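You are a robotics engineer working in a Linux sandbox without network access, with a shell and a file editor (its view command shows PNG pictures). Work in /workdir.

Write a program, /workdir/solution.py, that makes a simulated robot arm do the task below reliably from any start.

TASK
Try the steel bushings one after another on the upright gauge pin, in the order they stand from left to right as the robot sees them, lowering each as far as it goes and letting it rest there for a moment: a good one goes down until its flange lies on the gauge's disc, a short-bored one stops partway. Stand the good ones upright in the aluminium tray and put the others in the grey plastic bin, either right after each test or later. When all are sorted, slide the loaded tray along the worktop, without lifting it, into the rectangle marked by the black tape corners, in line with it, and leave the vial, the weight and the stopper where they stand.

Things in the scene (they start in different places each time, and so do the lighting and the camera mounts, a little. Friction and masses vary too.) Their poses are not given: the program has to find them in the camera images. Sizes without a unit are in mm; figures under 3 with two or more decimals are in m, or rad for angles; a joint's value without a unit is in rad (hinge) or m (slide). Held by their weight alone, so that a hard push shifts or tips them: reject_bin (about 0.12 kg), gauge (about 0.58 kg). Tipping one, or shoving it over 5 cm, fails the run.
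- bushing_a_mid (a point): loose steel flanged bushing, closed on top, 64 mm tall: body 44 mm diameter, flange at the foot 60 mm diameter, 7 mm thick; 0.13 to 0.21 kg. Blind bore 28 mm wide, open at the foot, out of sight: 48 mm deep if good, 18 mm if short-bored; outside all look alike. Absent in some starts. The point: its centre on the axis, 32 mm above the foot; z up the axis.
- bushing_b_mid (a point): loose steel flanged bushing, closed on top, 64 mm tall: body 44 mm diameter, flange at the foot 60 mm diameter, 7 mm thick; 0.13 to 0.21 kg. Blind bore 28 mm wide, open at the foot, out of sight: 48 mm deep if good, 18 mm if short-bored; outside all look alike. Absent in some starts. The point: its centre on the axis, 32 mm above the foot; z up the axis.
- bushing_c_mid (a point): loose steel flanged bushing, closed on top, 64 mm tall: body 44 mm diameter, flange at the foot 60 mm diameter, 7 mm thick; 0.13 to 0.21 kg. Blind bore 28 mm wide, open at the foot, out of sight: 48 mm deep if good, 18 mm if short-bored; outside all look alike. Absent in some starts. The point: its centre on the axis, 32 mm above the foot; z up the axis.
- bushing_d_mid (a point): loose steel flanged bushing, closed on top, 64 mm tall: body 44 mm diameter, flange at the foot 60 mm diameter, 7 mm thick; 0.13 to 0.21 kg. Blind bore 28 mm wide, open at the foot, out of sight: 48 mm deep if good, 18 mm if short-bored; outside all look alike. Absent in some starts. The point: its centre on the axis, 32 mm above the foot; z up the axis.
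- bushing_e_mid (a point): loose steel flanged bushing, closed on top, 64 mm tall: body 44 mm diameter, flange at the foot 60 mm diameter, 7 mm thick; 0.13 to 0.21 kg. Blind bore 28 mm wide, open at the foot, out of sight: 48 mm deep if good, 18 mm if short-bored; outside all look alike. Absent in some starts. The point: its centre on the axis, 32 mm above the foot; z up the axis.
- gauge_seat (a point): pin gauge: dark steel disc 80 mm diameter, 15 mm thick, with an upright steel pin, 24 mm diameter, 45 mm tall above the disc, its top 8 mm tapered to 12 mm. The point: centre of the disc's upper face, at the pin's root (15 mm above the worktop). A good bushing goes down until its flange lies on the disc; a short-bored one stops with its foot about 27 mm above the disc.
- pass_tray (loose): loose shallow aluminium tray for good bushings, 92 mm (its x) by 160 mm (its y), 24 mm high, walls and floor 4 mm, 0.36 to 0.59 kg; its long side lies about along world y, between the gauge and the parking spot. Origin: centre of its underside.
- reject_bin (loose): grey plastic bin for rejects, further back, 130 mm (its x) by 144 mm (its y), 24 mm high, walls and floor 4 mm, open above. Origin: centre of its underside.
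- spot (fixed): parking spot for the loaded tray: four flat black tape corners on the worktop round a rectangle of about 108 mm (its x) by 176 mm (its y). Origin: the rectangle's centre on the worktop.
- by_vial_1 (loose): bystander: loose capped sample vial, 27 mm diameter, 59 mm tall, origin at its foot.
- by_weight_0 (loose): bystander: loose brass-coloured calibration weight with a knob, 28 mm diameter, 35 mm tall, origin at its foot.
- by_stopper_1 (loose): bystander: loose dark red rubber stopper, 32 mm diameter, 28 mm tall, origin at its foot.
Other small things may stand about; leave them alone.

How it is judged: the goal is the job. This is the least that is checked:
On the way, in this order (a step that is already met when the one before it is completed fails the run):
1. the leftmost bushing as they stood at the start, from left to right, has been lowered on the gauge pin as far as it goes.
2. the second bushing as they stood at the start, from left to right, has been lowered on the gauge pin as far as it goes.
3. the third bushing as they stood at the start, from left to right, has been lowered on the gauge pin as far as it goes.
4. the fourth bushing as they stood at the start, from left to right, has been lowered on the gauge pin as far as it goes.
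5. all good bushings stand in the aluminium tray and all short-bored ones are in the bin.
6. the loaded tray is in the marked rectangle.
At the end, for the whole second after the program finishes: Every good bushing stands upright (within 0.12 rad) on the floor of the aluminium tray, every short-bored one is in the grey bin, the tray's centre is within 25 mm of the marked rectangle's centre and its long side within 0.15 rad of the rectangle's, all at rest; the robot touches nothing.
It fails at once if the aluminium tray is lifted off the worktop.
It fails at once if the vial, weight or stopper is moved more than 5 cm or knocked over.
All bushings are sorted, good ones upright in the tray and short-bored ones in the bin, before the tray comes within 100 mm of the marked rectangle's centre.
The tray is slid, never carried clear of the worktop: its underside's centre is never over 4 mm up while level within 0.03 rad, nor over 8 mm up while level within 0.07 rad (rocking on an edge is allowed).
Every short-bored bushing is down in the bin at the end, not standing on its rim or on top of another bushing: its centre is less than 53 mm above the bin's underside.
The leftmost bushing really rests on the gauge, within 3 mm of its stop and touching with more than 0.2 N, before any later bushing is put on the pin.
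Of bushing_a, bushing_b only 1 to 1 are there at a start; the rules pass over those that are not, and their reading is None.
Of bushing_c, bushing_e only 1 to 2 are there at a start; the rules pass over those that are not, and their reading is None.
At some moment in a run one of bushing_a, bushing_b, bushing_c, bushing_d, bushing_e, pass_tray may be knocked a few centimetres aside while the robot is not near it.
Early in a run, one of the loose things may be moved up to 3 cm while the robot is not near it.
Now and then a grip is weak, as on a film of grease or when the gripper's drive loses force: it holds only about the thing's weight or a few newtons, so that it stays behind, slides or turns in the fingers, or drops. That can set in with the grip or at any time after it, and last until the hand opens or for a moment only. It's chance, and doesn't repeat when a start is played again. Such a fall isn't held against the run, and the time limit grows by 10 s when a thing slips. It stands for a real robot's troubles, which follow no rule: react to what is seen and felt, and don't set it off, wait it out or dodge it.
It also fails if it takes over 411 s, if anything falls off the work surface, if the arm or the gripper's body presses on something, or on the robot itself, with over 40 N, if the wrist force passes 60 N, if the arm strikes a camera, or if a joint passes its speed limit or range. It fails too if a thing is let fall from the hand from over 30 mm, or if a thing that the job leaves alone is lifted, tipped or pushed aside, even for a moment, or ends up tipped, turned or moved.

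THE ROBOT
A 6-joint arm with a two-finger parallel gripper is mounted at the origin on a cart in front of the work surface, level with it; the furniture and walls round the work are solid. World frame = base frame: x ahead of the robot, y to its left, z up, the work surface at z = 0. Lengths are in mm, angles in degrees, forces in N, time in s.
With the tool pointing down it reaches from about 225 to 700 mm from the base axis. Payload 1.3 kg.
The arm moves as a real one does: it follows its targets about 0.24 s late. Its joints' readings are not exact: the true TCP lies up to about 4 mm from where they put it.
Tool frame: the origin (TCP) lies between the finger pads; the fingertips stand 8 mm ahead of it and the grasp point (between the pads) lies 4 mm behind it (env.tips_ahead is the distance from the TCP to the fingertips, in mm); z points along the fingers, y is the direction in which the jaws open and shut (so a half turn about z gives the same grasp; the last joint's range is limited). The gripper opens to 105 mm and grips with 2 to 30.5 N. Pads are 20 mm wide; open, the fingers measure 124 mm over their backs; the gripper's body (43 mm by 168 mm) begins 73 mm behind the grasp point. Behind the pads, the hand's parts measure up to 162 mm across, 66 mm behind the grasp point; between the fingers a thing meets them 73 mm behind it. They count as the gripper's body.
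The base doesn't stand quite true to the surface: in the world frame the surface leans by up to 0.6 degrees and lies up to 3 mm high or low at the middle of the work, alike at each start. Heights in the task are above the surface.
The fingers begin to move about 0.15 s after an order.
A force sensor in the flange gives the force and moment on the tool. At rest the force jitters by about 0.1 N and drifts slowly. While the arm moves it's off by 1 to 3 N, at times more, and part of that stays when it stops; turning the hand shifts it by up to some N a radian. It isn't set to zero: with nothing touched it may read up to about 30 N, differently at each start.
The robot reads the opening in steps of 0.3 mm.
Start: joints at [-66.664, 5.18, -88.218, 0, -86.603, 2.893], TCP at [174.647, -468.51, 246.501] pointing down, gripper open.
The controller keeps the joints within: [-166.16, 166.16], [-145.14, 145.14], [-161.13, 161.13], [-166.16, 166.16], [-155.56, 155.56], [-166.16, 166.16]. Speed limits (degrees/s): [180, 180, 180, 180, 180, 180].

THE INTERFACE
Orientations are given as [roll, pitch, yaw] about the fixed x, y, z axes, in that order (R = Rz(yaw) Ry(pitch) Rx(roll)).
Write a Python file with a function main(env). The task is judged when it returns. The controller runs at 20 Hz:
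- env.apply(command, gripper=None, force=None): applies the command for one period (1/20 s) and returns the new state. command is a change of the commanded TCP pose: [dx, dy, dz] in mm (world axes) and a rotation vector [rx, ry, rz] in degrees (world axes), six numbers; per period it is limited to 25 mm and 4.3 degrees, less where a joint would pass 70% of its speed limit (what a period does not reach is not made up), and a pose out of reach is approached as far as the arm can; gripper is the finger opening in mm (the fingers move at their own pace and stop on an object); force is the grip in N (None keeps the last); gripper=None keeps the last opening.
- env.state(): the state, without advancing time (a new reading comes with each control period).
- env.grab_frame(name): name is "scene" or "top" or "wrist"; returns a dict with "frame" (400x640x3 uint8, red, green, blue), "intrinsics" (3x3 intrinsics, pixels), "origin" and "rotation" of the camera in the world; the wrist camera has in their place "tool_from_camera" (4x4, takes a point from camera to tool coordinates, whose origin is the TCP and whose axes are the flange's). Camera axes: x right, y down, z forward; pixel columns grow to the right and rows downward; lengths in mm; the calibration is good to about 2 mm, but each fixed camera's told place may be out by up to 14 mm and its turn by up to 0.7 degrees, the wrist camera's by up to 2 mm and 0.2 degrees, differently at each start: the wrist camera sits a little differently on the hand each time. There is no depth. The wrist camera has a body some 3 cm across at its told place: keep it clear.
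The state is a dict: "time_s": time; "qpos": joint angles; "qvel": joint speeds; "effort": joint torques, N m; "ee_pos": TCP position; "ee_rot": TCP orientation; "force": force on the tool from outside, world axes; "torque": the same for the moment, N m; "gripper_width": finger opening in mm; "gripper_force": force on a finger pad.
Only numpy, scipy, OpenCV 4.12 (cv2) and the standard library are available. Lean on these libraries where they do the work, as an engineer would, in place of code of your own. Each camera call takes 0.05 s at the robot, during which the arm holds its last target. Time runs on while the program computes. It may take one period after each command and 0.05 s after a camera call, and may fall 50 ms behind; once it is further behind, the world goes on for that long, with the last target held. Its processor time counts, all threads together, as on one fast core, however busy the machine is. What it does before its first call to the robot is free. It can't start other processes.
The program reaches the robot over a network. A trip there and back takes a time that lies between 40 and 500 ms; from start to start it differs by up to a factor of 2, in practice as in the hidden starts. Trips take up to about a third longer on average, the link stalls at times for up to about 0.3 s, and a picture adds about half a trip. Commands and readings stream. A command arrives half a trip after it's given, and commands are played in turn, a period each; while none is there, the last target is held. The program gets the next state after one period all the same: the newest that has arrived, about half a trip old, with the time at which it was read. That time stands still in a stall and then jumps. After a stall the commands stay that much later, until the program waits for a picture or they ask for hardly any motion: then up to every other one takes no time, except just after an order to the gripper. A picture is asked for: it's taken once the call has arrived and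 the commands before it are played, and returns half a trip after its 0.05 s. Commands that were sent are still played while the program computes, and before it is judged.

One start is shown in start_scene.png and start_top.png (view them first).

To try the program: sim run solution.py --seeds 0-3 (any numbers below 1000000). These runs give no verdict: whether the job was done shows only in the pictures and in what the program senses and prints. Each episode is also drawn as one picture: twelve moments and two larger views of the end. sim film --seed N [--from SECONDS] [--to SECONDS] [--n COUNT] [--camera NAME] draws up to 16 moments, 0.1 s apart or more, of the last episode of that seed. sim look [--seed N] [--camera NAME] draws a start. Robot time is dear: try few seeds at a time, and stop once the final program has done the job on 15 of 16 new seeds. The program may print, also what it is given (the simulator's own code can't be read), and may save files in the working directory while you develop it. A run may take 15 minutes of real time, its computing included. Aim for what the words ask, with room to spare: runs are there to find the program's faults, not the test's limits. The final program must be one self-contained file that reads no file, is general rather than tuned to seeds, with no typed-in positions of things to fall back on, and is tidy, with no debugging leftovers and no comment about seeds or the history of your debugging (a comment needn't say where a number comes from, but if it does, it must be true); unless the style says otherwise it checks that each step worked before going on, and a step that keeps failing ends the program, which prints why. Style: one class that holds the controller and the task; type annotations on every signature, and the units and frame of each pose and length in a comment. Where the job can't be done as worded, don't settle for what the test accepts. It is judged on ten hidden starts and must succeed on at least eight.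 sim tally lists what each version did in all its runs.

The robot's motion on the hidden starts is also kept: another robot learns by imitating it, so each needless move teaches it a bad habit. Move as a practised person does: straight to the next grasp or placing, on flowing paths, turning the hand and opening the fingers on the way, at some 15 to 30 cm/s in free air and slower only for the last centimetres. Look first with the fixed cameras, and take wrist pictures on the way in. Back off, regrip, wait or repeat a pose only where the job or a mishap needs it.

View /workdir/start_scene.png

View /workdir/start_top.png

```bash
cd /workdir; ls -la; sim --help; sim run --help; sim look --help; sim film --help; nproc; python3 -V
```

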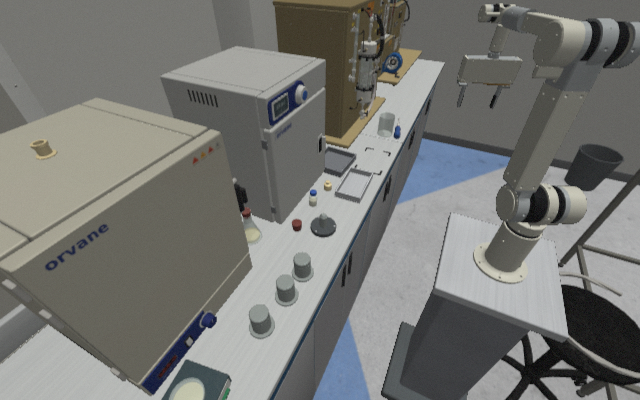

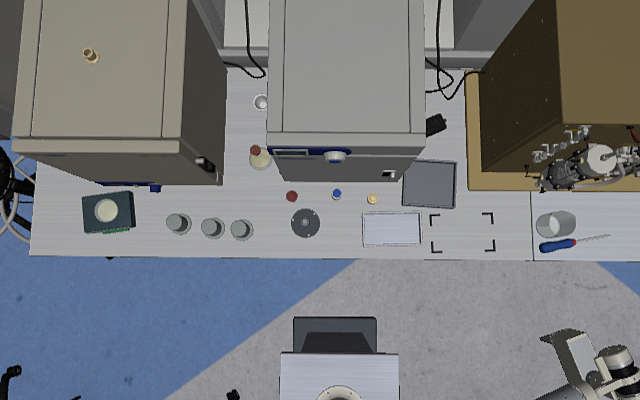

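```text
total 776
drwxr-xr-x  3 agent agent   4096 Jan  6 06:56 .
drwxr-xr-x 23 root  root    4096 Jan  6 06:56 ..
drwxr-xr-x  2 agent agent   4096 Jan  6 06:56 pics
-rw-r--r--  1 agent agent 402293 Jan  1  1970 start_scene.png
-rw-r--r--  1 agent agent 375508 Jan  1  1970 start_top.png
usage: sim [-h] {run,look,film,tally} ...

positional arguments:
  {run,look,film,tally}

options:
  -h, --help            show this help message and exit
usage: sim run [-h] [--seeds SEEDS] [--film] program

positional arguments:
  program

options:
  -h, --help     show this help message and exit
  --seeds SEEDS
  --film
usage: sim look [-h] [--seed SEED] [--camera CAMERA]

options:
  -h, --help       show this help message and exit
  --seed SEED
  --camera CAMERA
usage: sim film [-h] [--seed SEED] [--from START] [--to STOP] [--n N]
                [--camera CAMERA]

options:
  -h, --help       show this help message and exit
  --seed SEED
  --from START
  --to STOP
  --n N
  --camera CAMERA
4
Python 3.13.15
```

```bash
cd /workdir; mkdir -p dev data; cat > dev/grab.py <<'E'
import numpy as np, pickle, time, os
def main(env):
    s=env.state(); print(s, env.tips_ahead, [a for a in dir(env) if not a.startswith('_')])
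    d={'state':s}
    for n in ('top','scene','wrist'):
        f=env.grab_frame(n); d[n]=f
        print(n,{k:np.round(v,3).tolist() for k,v in f.items() if k!='frame'}, env.state()['time_s'])
    k=len(os.listdir('/workdir/data'))
    pickle.dump(d,open(f'/workdir/data/s{k}.pkl','wb'))
E
sim run dev/grab.py --seeds 0-1; ls data pics; sim look --seed 2 --camera top
```

```text
seed 0: ran (3.05 s)
  peaks (forces smoothed over 0.04 s; joint_speed as a share of its limit): {'wrist_N': 0.01, 'joint_speed': 0.0}
  printed:
    {'time_s': 0.0, 'qpos': array([-6.66641439e+01,  5.21050250e+00, -8.82246333e+01,  6.56151301e-03,
           -8.66025656e+01,  2.89289820e+00]), 'qvel': array([ 0.04693805, -0.0112304 , -0.03671847, -0.03660728, -0.020542  ,
            0.0144652 ]), 'effort': array([ 7.77167213e-02, -1.17268548e+01,  1.01744365e+01, -3.37774096e-01,
           -3.25142714e-03,  5.90080091e-03]), 'ee_pos': array([ 174.66359317, -468.47972522,  246.17482629]), 'ee_rot': array([-1.79995361e+02,  3.79839103e-02, -6.95574315e+01]), 'force': array([  4.70032985,   8.57185607, -14.32837576]), 'torque': array([ 0.28046962, -0.02352284,  0.07918814]), 'gripper_force': 0.0, 'gripper_width': 105.084} 8.0 ['Unreachable', 'apply', 'grab_frame', 'state', 'tips_ahead']
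    top {'intrinsics': [[494.233, 0.0, 324.419], [0.0, 494.233, 202.885], [0.0, 0.0, 1.0]], 'origin': [400.741, 47.272, 1359.462], 'rotation': [-173.371, 0.494, -90.18]} 0.3917
    scene {'intrinsics': [[297.044, 0.0, 318.374], [0.0, 297.044, 198.924], [0.0, 0.0, 1.0]], 'origin': [223.235, 666.806, 683.4], 'rotation': [-132.08, 0.59, -156.343]} 1.0
    wrist {'intrinsics': [[390.682, 0.0, 319.734], [0.0, 390.682, 198.109], [0.0, 0.0, 1.0]], 'tool_from_camera': [[0.001, -0.959, -0.284, 73.964], [1.0, 0.001, 0.0, 4.946], [-0.0, -0.284, 0.959, -136.392], [0.0, 0.0, 0.0, 1.0]]} 1.5417
seed 1: ran (2.84 s)
  peaks (forces smoothed over 0.04 s; joint_speed as a share of its limit): {'wrist_N': 0.01, 'joint_speed': 0.0}
  printed:
    {'time_s': 0.0, 'qpos': array([-6.66638918e+01,  5.21073355e+00, -8.82249849e+01,  6.31055790e-03,
           -8.66024944e+01,  2.89356507e+00]), 'qvel': array([ 0.00081062,  0.02128622, -0.02688029, -0.01162181,  0.10781624,
            0.07266742]), 'effort': array([  0.08093173, -11.74629597,  10.18177427,  -0.33557236,
             0.01313156,   0.0137767 ]), 'ee_pos': array([ 174.66398063, -468.47812732,  246.17008521]), 'ee_rot': array([-1.79995638e+02,  3.84820976e-02, -6.95578314e+01]), 'force': array([ 1.14880311, -8.50132706, -3.70365641]), 'torque': array([0.02961493, 0.00616972, 0.01395194]), 'gripper_force': 0.0, 'gripper_width': 105.084} 8.0 ['Unreachable', 'apply', 'grab_frame', 'state', 'tips_ahead']
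    top {'intrinsics': [[494.233, 0.0, 324.419], [0.0, 494.233, 202.885], [0.0, 0.0, 1.0]], 'origin': [390.553, 39.572, 1348.713], 'rotation': [-174.755, 0.592, -91.092]} 0.3667
    scene {'intrinsics': [[297.044, 0.0, 318.374], [0.0, 297.044, 198.924], [0.0, 0.0, 1.0]], 'origin': [242.834, 687.514, 678.224], 'rotation': [-132.218, -0.025, -152.849]} 0.8333
    wrist {'intrinsics': [[390.682, 0.0, 319.734], [0.0, 390.682, 198.109], [0.0, 0.0, 1.0]], 'tool_from_camera': [[0.001, -0.959, -0.284, 73.964], [1.0, 0.001, 0.0, 4.946], [-0.0, -0.284, 0.959, -136.391], [0.0, 0.0, 0.0, 1.0]]} 1.3167
2 run
data:
s0.pkl
s1.pkl

pics:
picture: /workdir/pics/look_1.png
```

```bash
cd /workdir; sim run dev/grab.py --seeds 2-11 | grep -E "seed|top|scene|wrist \{"; cat > dev/mont.py <<'E'
import pickle,cv2,numpy as np
ims=[]
for k in range(12):
    d=pickle.load(open(f'data/s{k}.pkl','rb'))
    ims.append(cv2.resize(d['top']['frame'][120:290,110:560,::-1],None,fx=2,fy=2,interpolation=cv2.INTER_CUBIC))
for j in range(2):
    cv2.imwrite(f'pics/m{j}.png',np.vstack([np.hstack(ims[6*j+2*i:6*j+2*i+2]) for i in range(3)]))
E
python3 dev/mont.py
```

View /workdir/pics/m0.png

View /workdir/pics/m1.png

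```text
seed 2: ran (3.68 s, 0.06 s of it while the program computed)
    top {'intrinsics': [[494.233, 0.0, 324.419], [0.0, 494.233, 202.885], [0.0, 0.0, 1.0]], 'origin': [384.084, 28.324, 1386.594], 'rotation': [-173.379, 1.032, -91.754]} 0.6167
    scene {'intrinsics': [[297.044, 0.0, 318.374], [0.0, 297.044, 198.924], [0.0, 0.0, 1.0]], 'origin': [216.011, 672.954, 684.091], 'rotation': [-132.504, -0.343, -153.704]} 1.3833
    wrist {'intrinsics': [[390.682, 0.0, 319.734], [0.0, 390.682, 198.109], [0.0, 0.0, 1.0]], 'tool_from_camera': [[0.001, -0.959, -0.284, 73.965], [1.0, 0.001, 0.0, 4.947], [-0.0, -0.284, 0.959, -136.391], [0.0, 0.0, 0.0, 1.0]]} 2.1333
seed 3: ran (3.38 s)
    top {'intrinsics': [[494.233, 0.0, 324.419], [0.0, 494.233, 202.885], [0.0, 0.0, 1.0]], 'origin': [398.359, 28.378, 1379.73], 'rotation': [-174.336, 0.529, -90.702]} 0.5
    scene {'intrinsics': [[297.044, 0.0, 318.374], [0.0, 297.044, 198.924], [0.0, 0.0, 1.0]], 'origin': [228.198, 686.449, 688.818], 'rotation': [-131.985, -1.329, -152.728]} 1.175
    wrist {'intrinsics': [[390.682, 0.0, 319.734], [0.0, 390.682, 198.109], [0.0, 0.0, 1.0]], 'tool_from_camera': [[0.001, -0.959, -0.284, 73.965], [1.0, 0.001, 0.0, 4.946], [-0.0, -0.284, 0.959, -136.392], [0.0, 0.0, 0.0, 1.0]]} 1.7833
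seed 4: ran (3.48 s)
    top {'intrinsics': [[494.233, 0.0, 324.419], [0.0, 494.233, 202.885], [0.0, 0.0, 1.0]], 'origin': [394.032, 37.59, 1341.726], 'rotation': [-173.19, 0.409, -92.155]} 0.4417
    scene {'intrinsics': [[297.044, 0.0, 318.374], [0.0, 297.044, 198.924], [0.0, 0.0, 1.0]], 'origin': [233.424, 695.536, 706.825], 'rotation': [-132.387, -1.016, -153.754]} 1.275
    wrist {'intrinsics': [[390.682, 0.0, 319.734], [0.0, 390.682, 198.109], [0.0, 0.0, 1.0]], 'tool_from_camera': [[0.001, -0.959, -0.284, 73.964], [1.0, 0.001, 0.0, 4.945], [-0.0, -0.284, 0.959, -136.391], [0.0, 0.0, 0.0, 1.0]]} 1.9917
seed 5: ran (2.93 s)
    top {'intrinsics': [[494.233, 0.0, 324.419], [0.0, 494.233, 202.885], [0.0, 0.0, 1.0]], 'origin': [370.154, 35.798, 1375.637], 'rotation': [-172.74, 0.471, -91.47]} 0.4833
    scene {'intrinsics': [[297.044, 0.0, 318.374], [0.0, 297.044, 198.924], [0.0, 0.0, 1.0]], 'origin': [232.057, 699.892, 682.412], 'rotation': [-129.973, -0.137, -152.666]} 0.9833
    wrist {'intrinsics': [[390.682, 0.0, 319.734], [0.0, 390.682, 198.109], [0.0, 0.0, 1.0]], 'tool_from_camera': [[0.001, -0.959, -0.284, 73.965], [1.0, 0.001, 0.0, 4.947], [-0.0, -0.284, 0.959, -136.391], [0.0, 0.0, 0.0, 1.0]]} 1.4667
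seed 6: ran (2.73 s)
    top {'intrinsics': [[494.233, 0.0, 324.419], [0.0, 494.233, 202.885], [0.0, 0.0, 1.0]], 'origin': [374.525, 19.874, 1378.589], 'rotation': [-173.56, 0.423, -88.406]} 0.2833
    scene {'intrinsics': [[297.044, 0.0, 318.374], [0.0, 297.044, 198.924], [0.0, 0.0, 1.0]], 'origin': [242.871, 702.131, 708.085], 'rotation': [-131.654, 0.875, -154.699]} 0.775
    wrist {'intrinsics': [[390.682, 0.0, 319.734], [0.0, 390.682, 198.109], [0.0, 0.0, 1.0]], 'tool_from_camera': [[0.001, -0.959, -0.284, 73.965], [1.0, 0.001, 0.0, 4.946], [-0.0, -0.284, 0.959, -136.391], [0.0, 0.0, 0.0, 1.0]]} 1.3
seed 7: ran (3.32 s)
    top {'intrinsics': [[494.233, 0.0, 324.419], [0.0, 494.233, 202.885], [0.0, 0.0, 1.0]], 'origin': [389.249, 45.566, 1346.375], 'rotation': [-174.034, -1.012, -90.621]} 0.5417
    scene {'intrinsics': [[297.044, 0.0, 318.374], [0.0, 297.044, 198.924], [0.0, 0.0, 1.0]], 'origin': [207.854, 680.009, 676.732], 'rotation': [-129.974, 0.019, -153.101]} 1.1167
    wrist {'intrinsics': [[390.682, 0.0, 319.734], [0.0, 390.682, 198.109], [0.0, 0.0, 1.0]], 'tool_from_camera': [[0.001, -0.959, -0.284, 73.964], [1.0, 0.001, 0.0, 4.944], [-0.0, -0.284, 0.959, -136.39], [0.0, 0.0, 0.0, 1.0]]} 1.8333
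seed 8: ran (3.96 s)
    top {'intrinsics': [[494.233, 0.0, 324.419], [0.0, 494.233, 202.885], [0.0, 0.0, 1.0]], 'origin': [370.215, 38.704, 1374.598], 'rotation': [-172.549, -0.219, -91.738]} 0.6167
    scene {'intrinsics': [[297.044, 0.0, 318.374], [0.0, 297.044, 198.924], [0.0, 0.0, 1.0]], 'origin': [212.745, 688.719, 699.07], 'rotation': [-130.288, -0.994, -151.086]} 1.4833
    wrist {'intrinsics': [[390.682, 0.0, 319.734], [0.0, 390.682, 198.109], [0.0, 0.0, 1.0]], 'tool_from_camera': [[0.001, -0.959, -0.284, 73.966], [1.0, 0.001, 0.0, 4.947], [-0.0, -0.284, 0.959, -136.39], [0.0, 0.0, 0.0, 1.0]]} 2.3917
seed 9: ran (3.3 s)
    top {'intrinsics': [[494.233, 0.0, 324.419], [0.0, 494.233, 202.885], [0.0, 0.0, 1.0]], 'origin': [372.068, 35.347, 1378.947], 'rotation': [-172.51, 1.178, -89.571]} 0.4917
    scene {'intrinsics': [[297.044, 0.0, 318.374], [0.0, 297.044, 198.924], [0.0, 0.0, 1.0]], 'origin': [215.474, 702.992, 679.558], 'rotation': [-129.66, 0.109, -156.097]} 1.15
    wrist {'intrinsics': [[390.682, 0.0, 319.734], [0.0, 390.682, 198.109], [0.0, 0.0, 1.0]], 'tool_from_camera': [[0.001, -0.959, -0.284, 73.964], [1.0, 0.001, 0.0, 4.946], [-0.0, -0.284, 0.959, -136.393], [0.0, 0.0, 0.0, 1.0]]} 1.7917
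seed 10: ran (3.47 s, 0.06 s of it while the program computed)
    top {'intrinsics': [[494.233, 0.0, 324.419], [0.0, 494.233, 202.885], [0.0, 0.0, 1.0]], 'origin': [384.742, 26.945, 1380.782], 'rotation': [-173.738, 0.25, -91.796]} 0.4333
    scene {'intrinsics': [[297.044, 0.0, 318.374], [0.0, 297.044, 198.924], [0.0, 0.0, 1.0]], 'origin': [209.943, 695.206, 680.152], 'rotation': [-131.067, -1.311, -151.425]} 1.2333
    wrist {'intrinsics': [[390.682, 0.0, 319.734], [0.0, 390.682, 198.109], [0.0, 0.0, 1.0]], 'tool_from_camera': [[0.001, -0.959, -0.284, 73.964], [1.0, 0.001, 0.0, 4.946], [-0.0, -0.284, 0.959, -136.392], [0.0, 0.0, 0.0, 1.0]]} 1.9083
seed 11: ran (3.06 s)
    top {'intrinsics': [[494.233, 0.0, 324.419], [0.0, 494.233, 202.885], [0.0, 0.0, 1.0]], 'origin': [367.879, 33.716, 1350.083], 'rotation': [-172.439, 0.525, -89.337]} 0.4583
    scene {'intrinsics': [[297.044, 0.0, 318.374], [0.0, 297.044, 198.924], [0.0, 0.0, 1.0]], 'origin': [209.176, 692.727, 698.243], 'rotation': [-132.273, -1.652, -151.87]} 0.9667
    wrist {'intrinsics': [[390.682, 0.0, 319.734], [0.0, 390.682, 198.109], [0.0, 0.0, 1.0]], 'tool_from_camera': [[0.001, -0.959, -0.284, 73.965], [1.0, 0.001, 0.0, 4.945], [-0.0, -0.284, 0.959, -136.39], [0.0, 0.0, 0.0, 1.0]]} 1.55
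```

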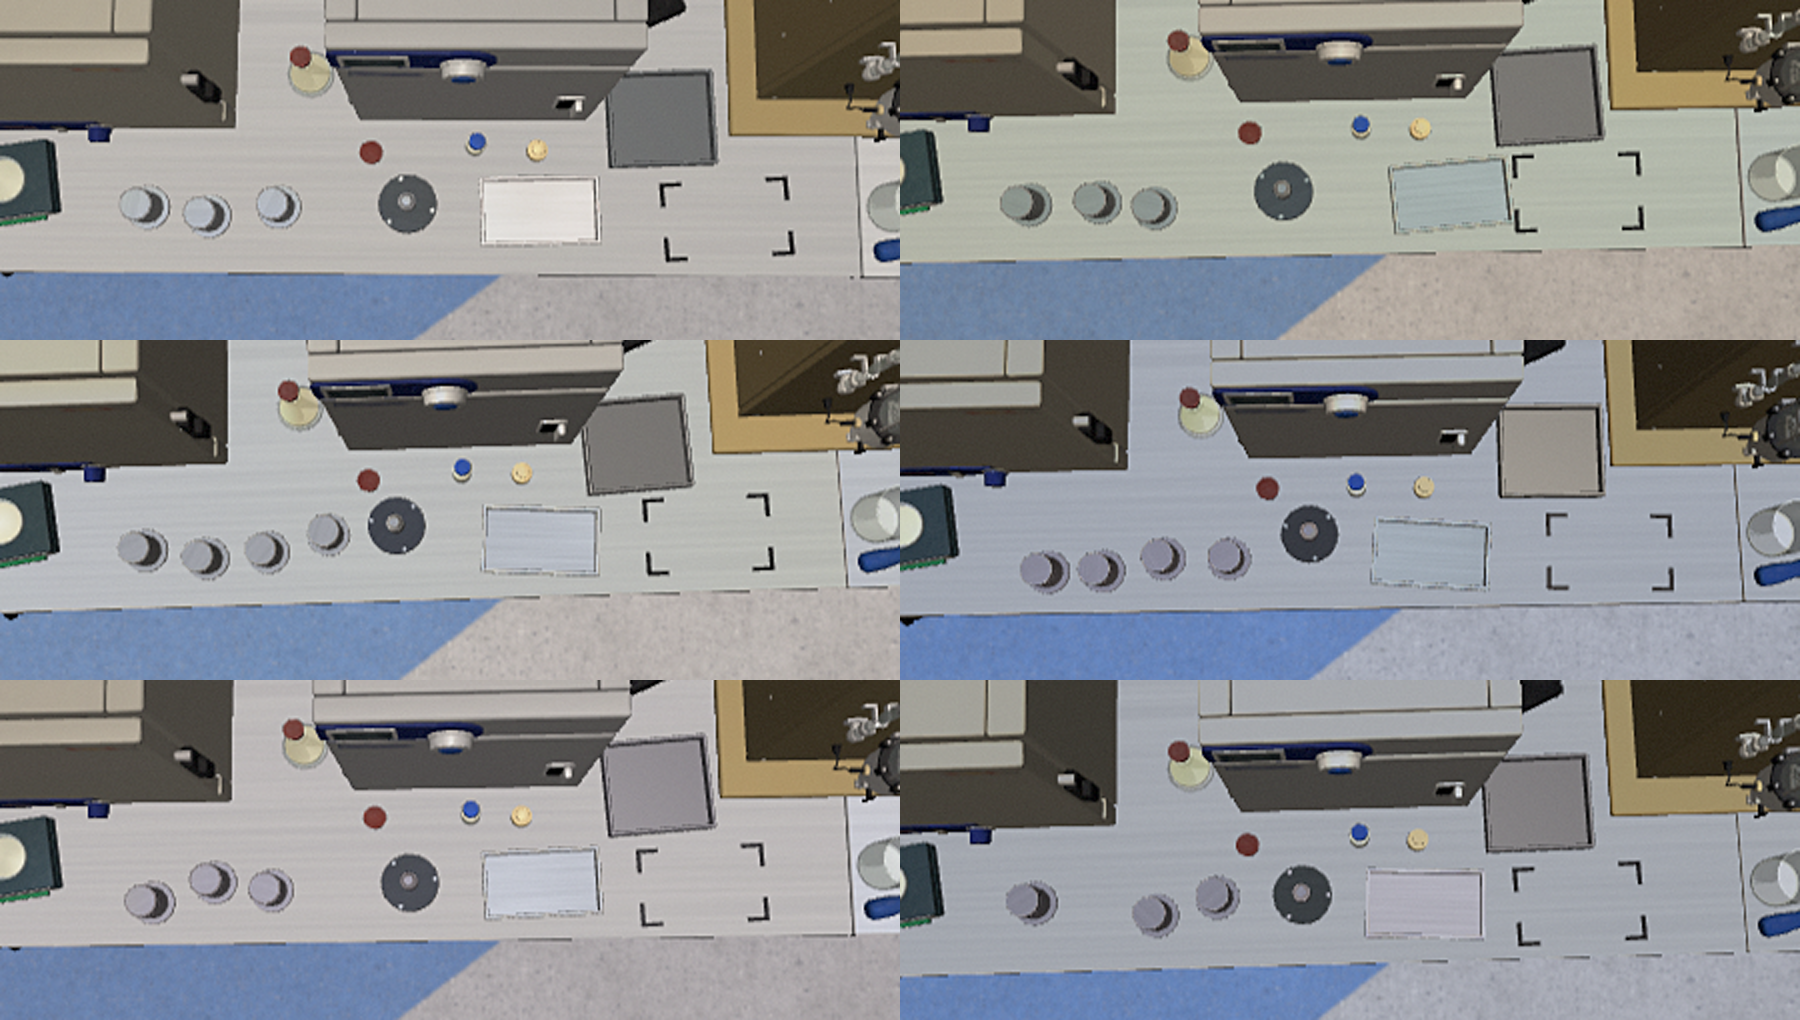

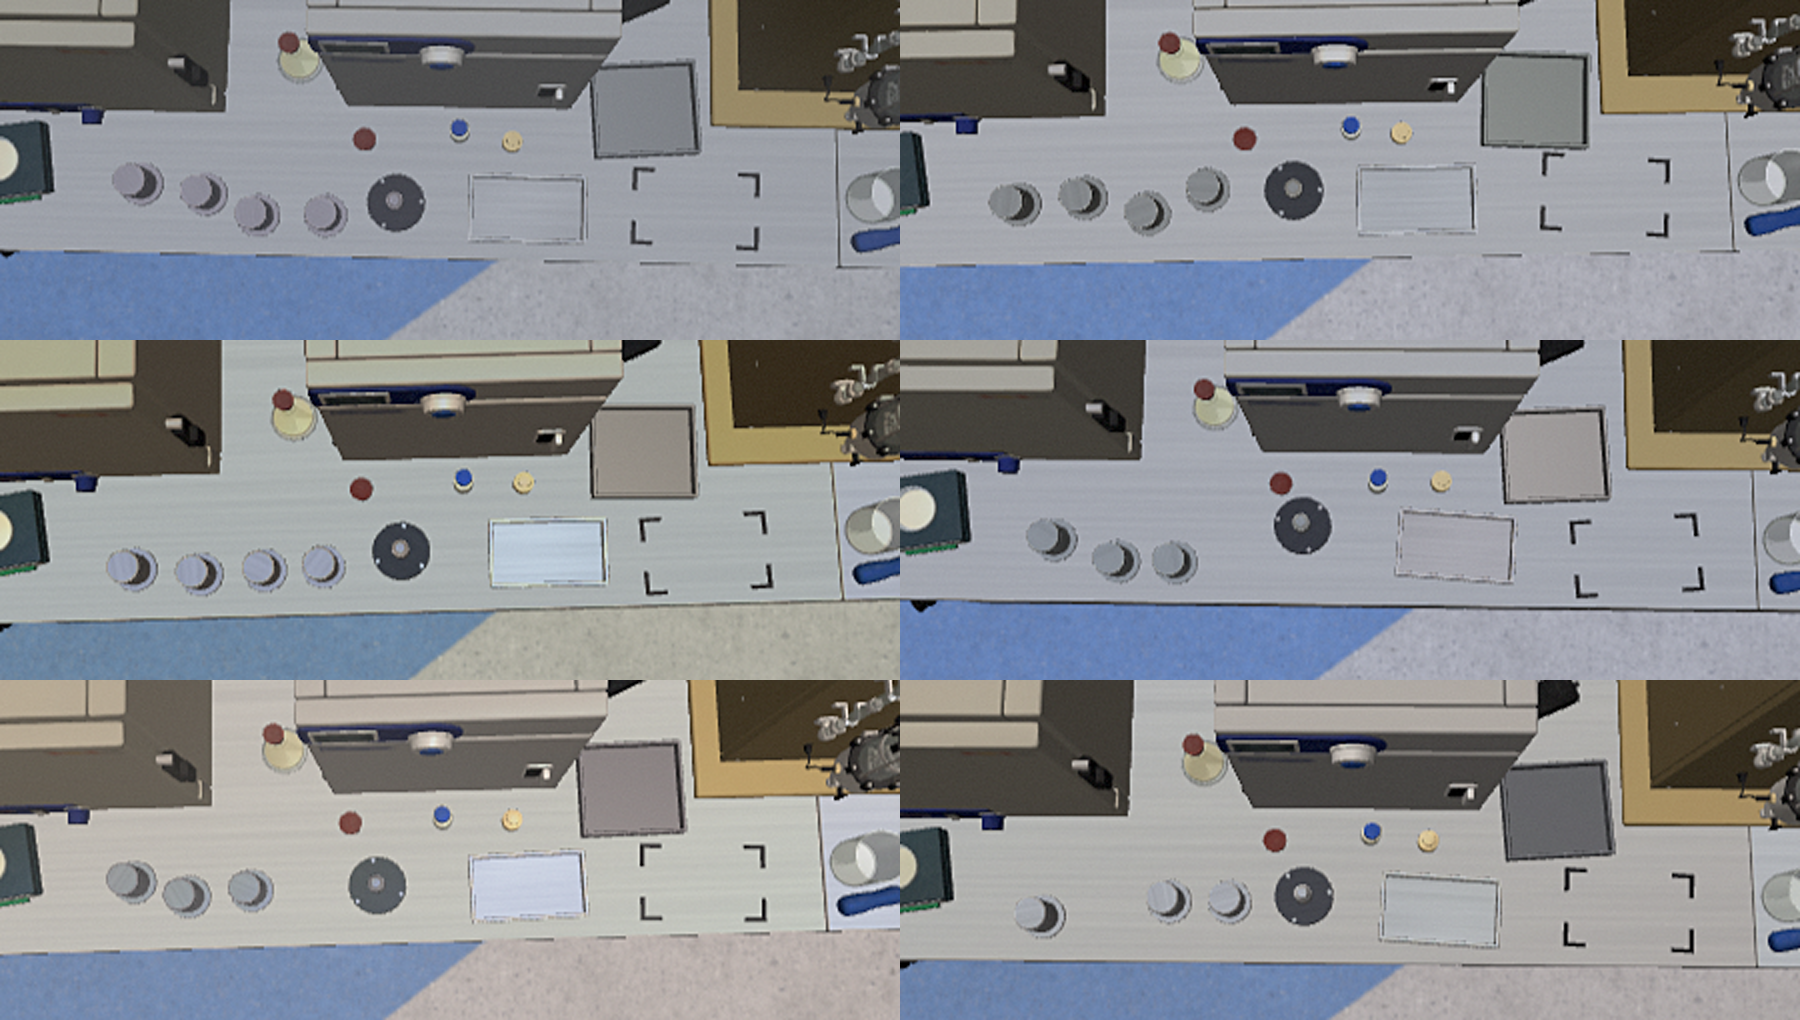

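```bash
cd /workdir; cat > dev/rect.py <<'E'
import pickle,cv2,numpy as np
from scipy.spatial.transform import Rotation as Ro
def cam(f): return np.array(f['intrinsics']),Ro.from_euler('xyz',f['rotation'],degrees=True).as_matrix(),np.array(f['origin'])
def rect(f,z=0,s=1.5):
    K,R,o=cam(f)
    xs=np.arange(800,250,-1/s); ys=np.arange(600,-600,-1/s)
    X,Y=np.meshgrid(xs,ys,indexing='ij')
    P=(np.stack([X,Y,X*0+z],-1)-o)@R@K.T
    im=cv2.remap(f['frame'][...,::-1].copy(),(P[...,0]/P[...,2]).astype('f4'),(P[...,1]/P[...,2]).astype('f4'),cv2.INTER_CUBIC)
    for x in range(300,800,100):
        r=int((800-x)*s); cv2.line(im,(0,r),(3000,r),(0,255,0),1); cv2.putText(im,str(x),(0,r),0,.5,(0,0,255))
    for y in range(-500,600,100):
        c=int((600-y)*s); cv2.line(im,(c,0),(c,3000),(0,255,0),1); cv2.putText(im,str(y),(c,15),0,.5,(0,0,255))
    return im
if __name__=='__main__':
    d=pickle.load(open('data/s2.pkl','rb'))
    cv2.imwrite('pics/r.png',np.vstack([rect(d['top']),rect(d['scene'])]))
    cv2.imwrite('pics/w.png',np.vstack([cv2.resize(d[n]['frame'][...,::-1],None,fx=2,fy=2,interpolation=cv2.INTER_CUBIC) for n in('scene','wrist')]))
E
python3 dev/rect.py
```

View /workdir/pics/r.png

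View /workdir/pics/w.png

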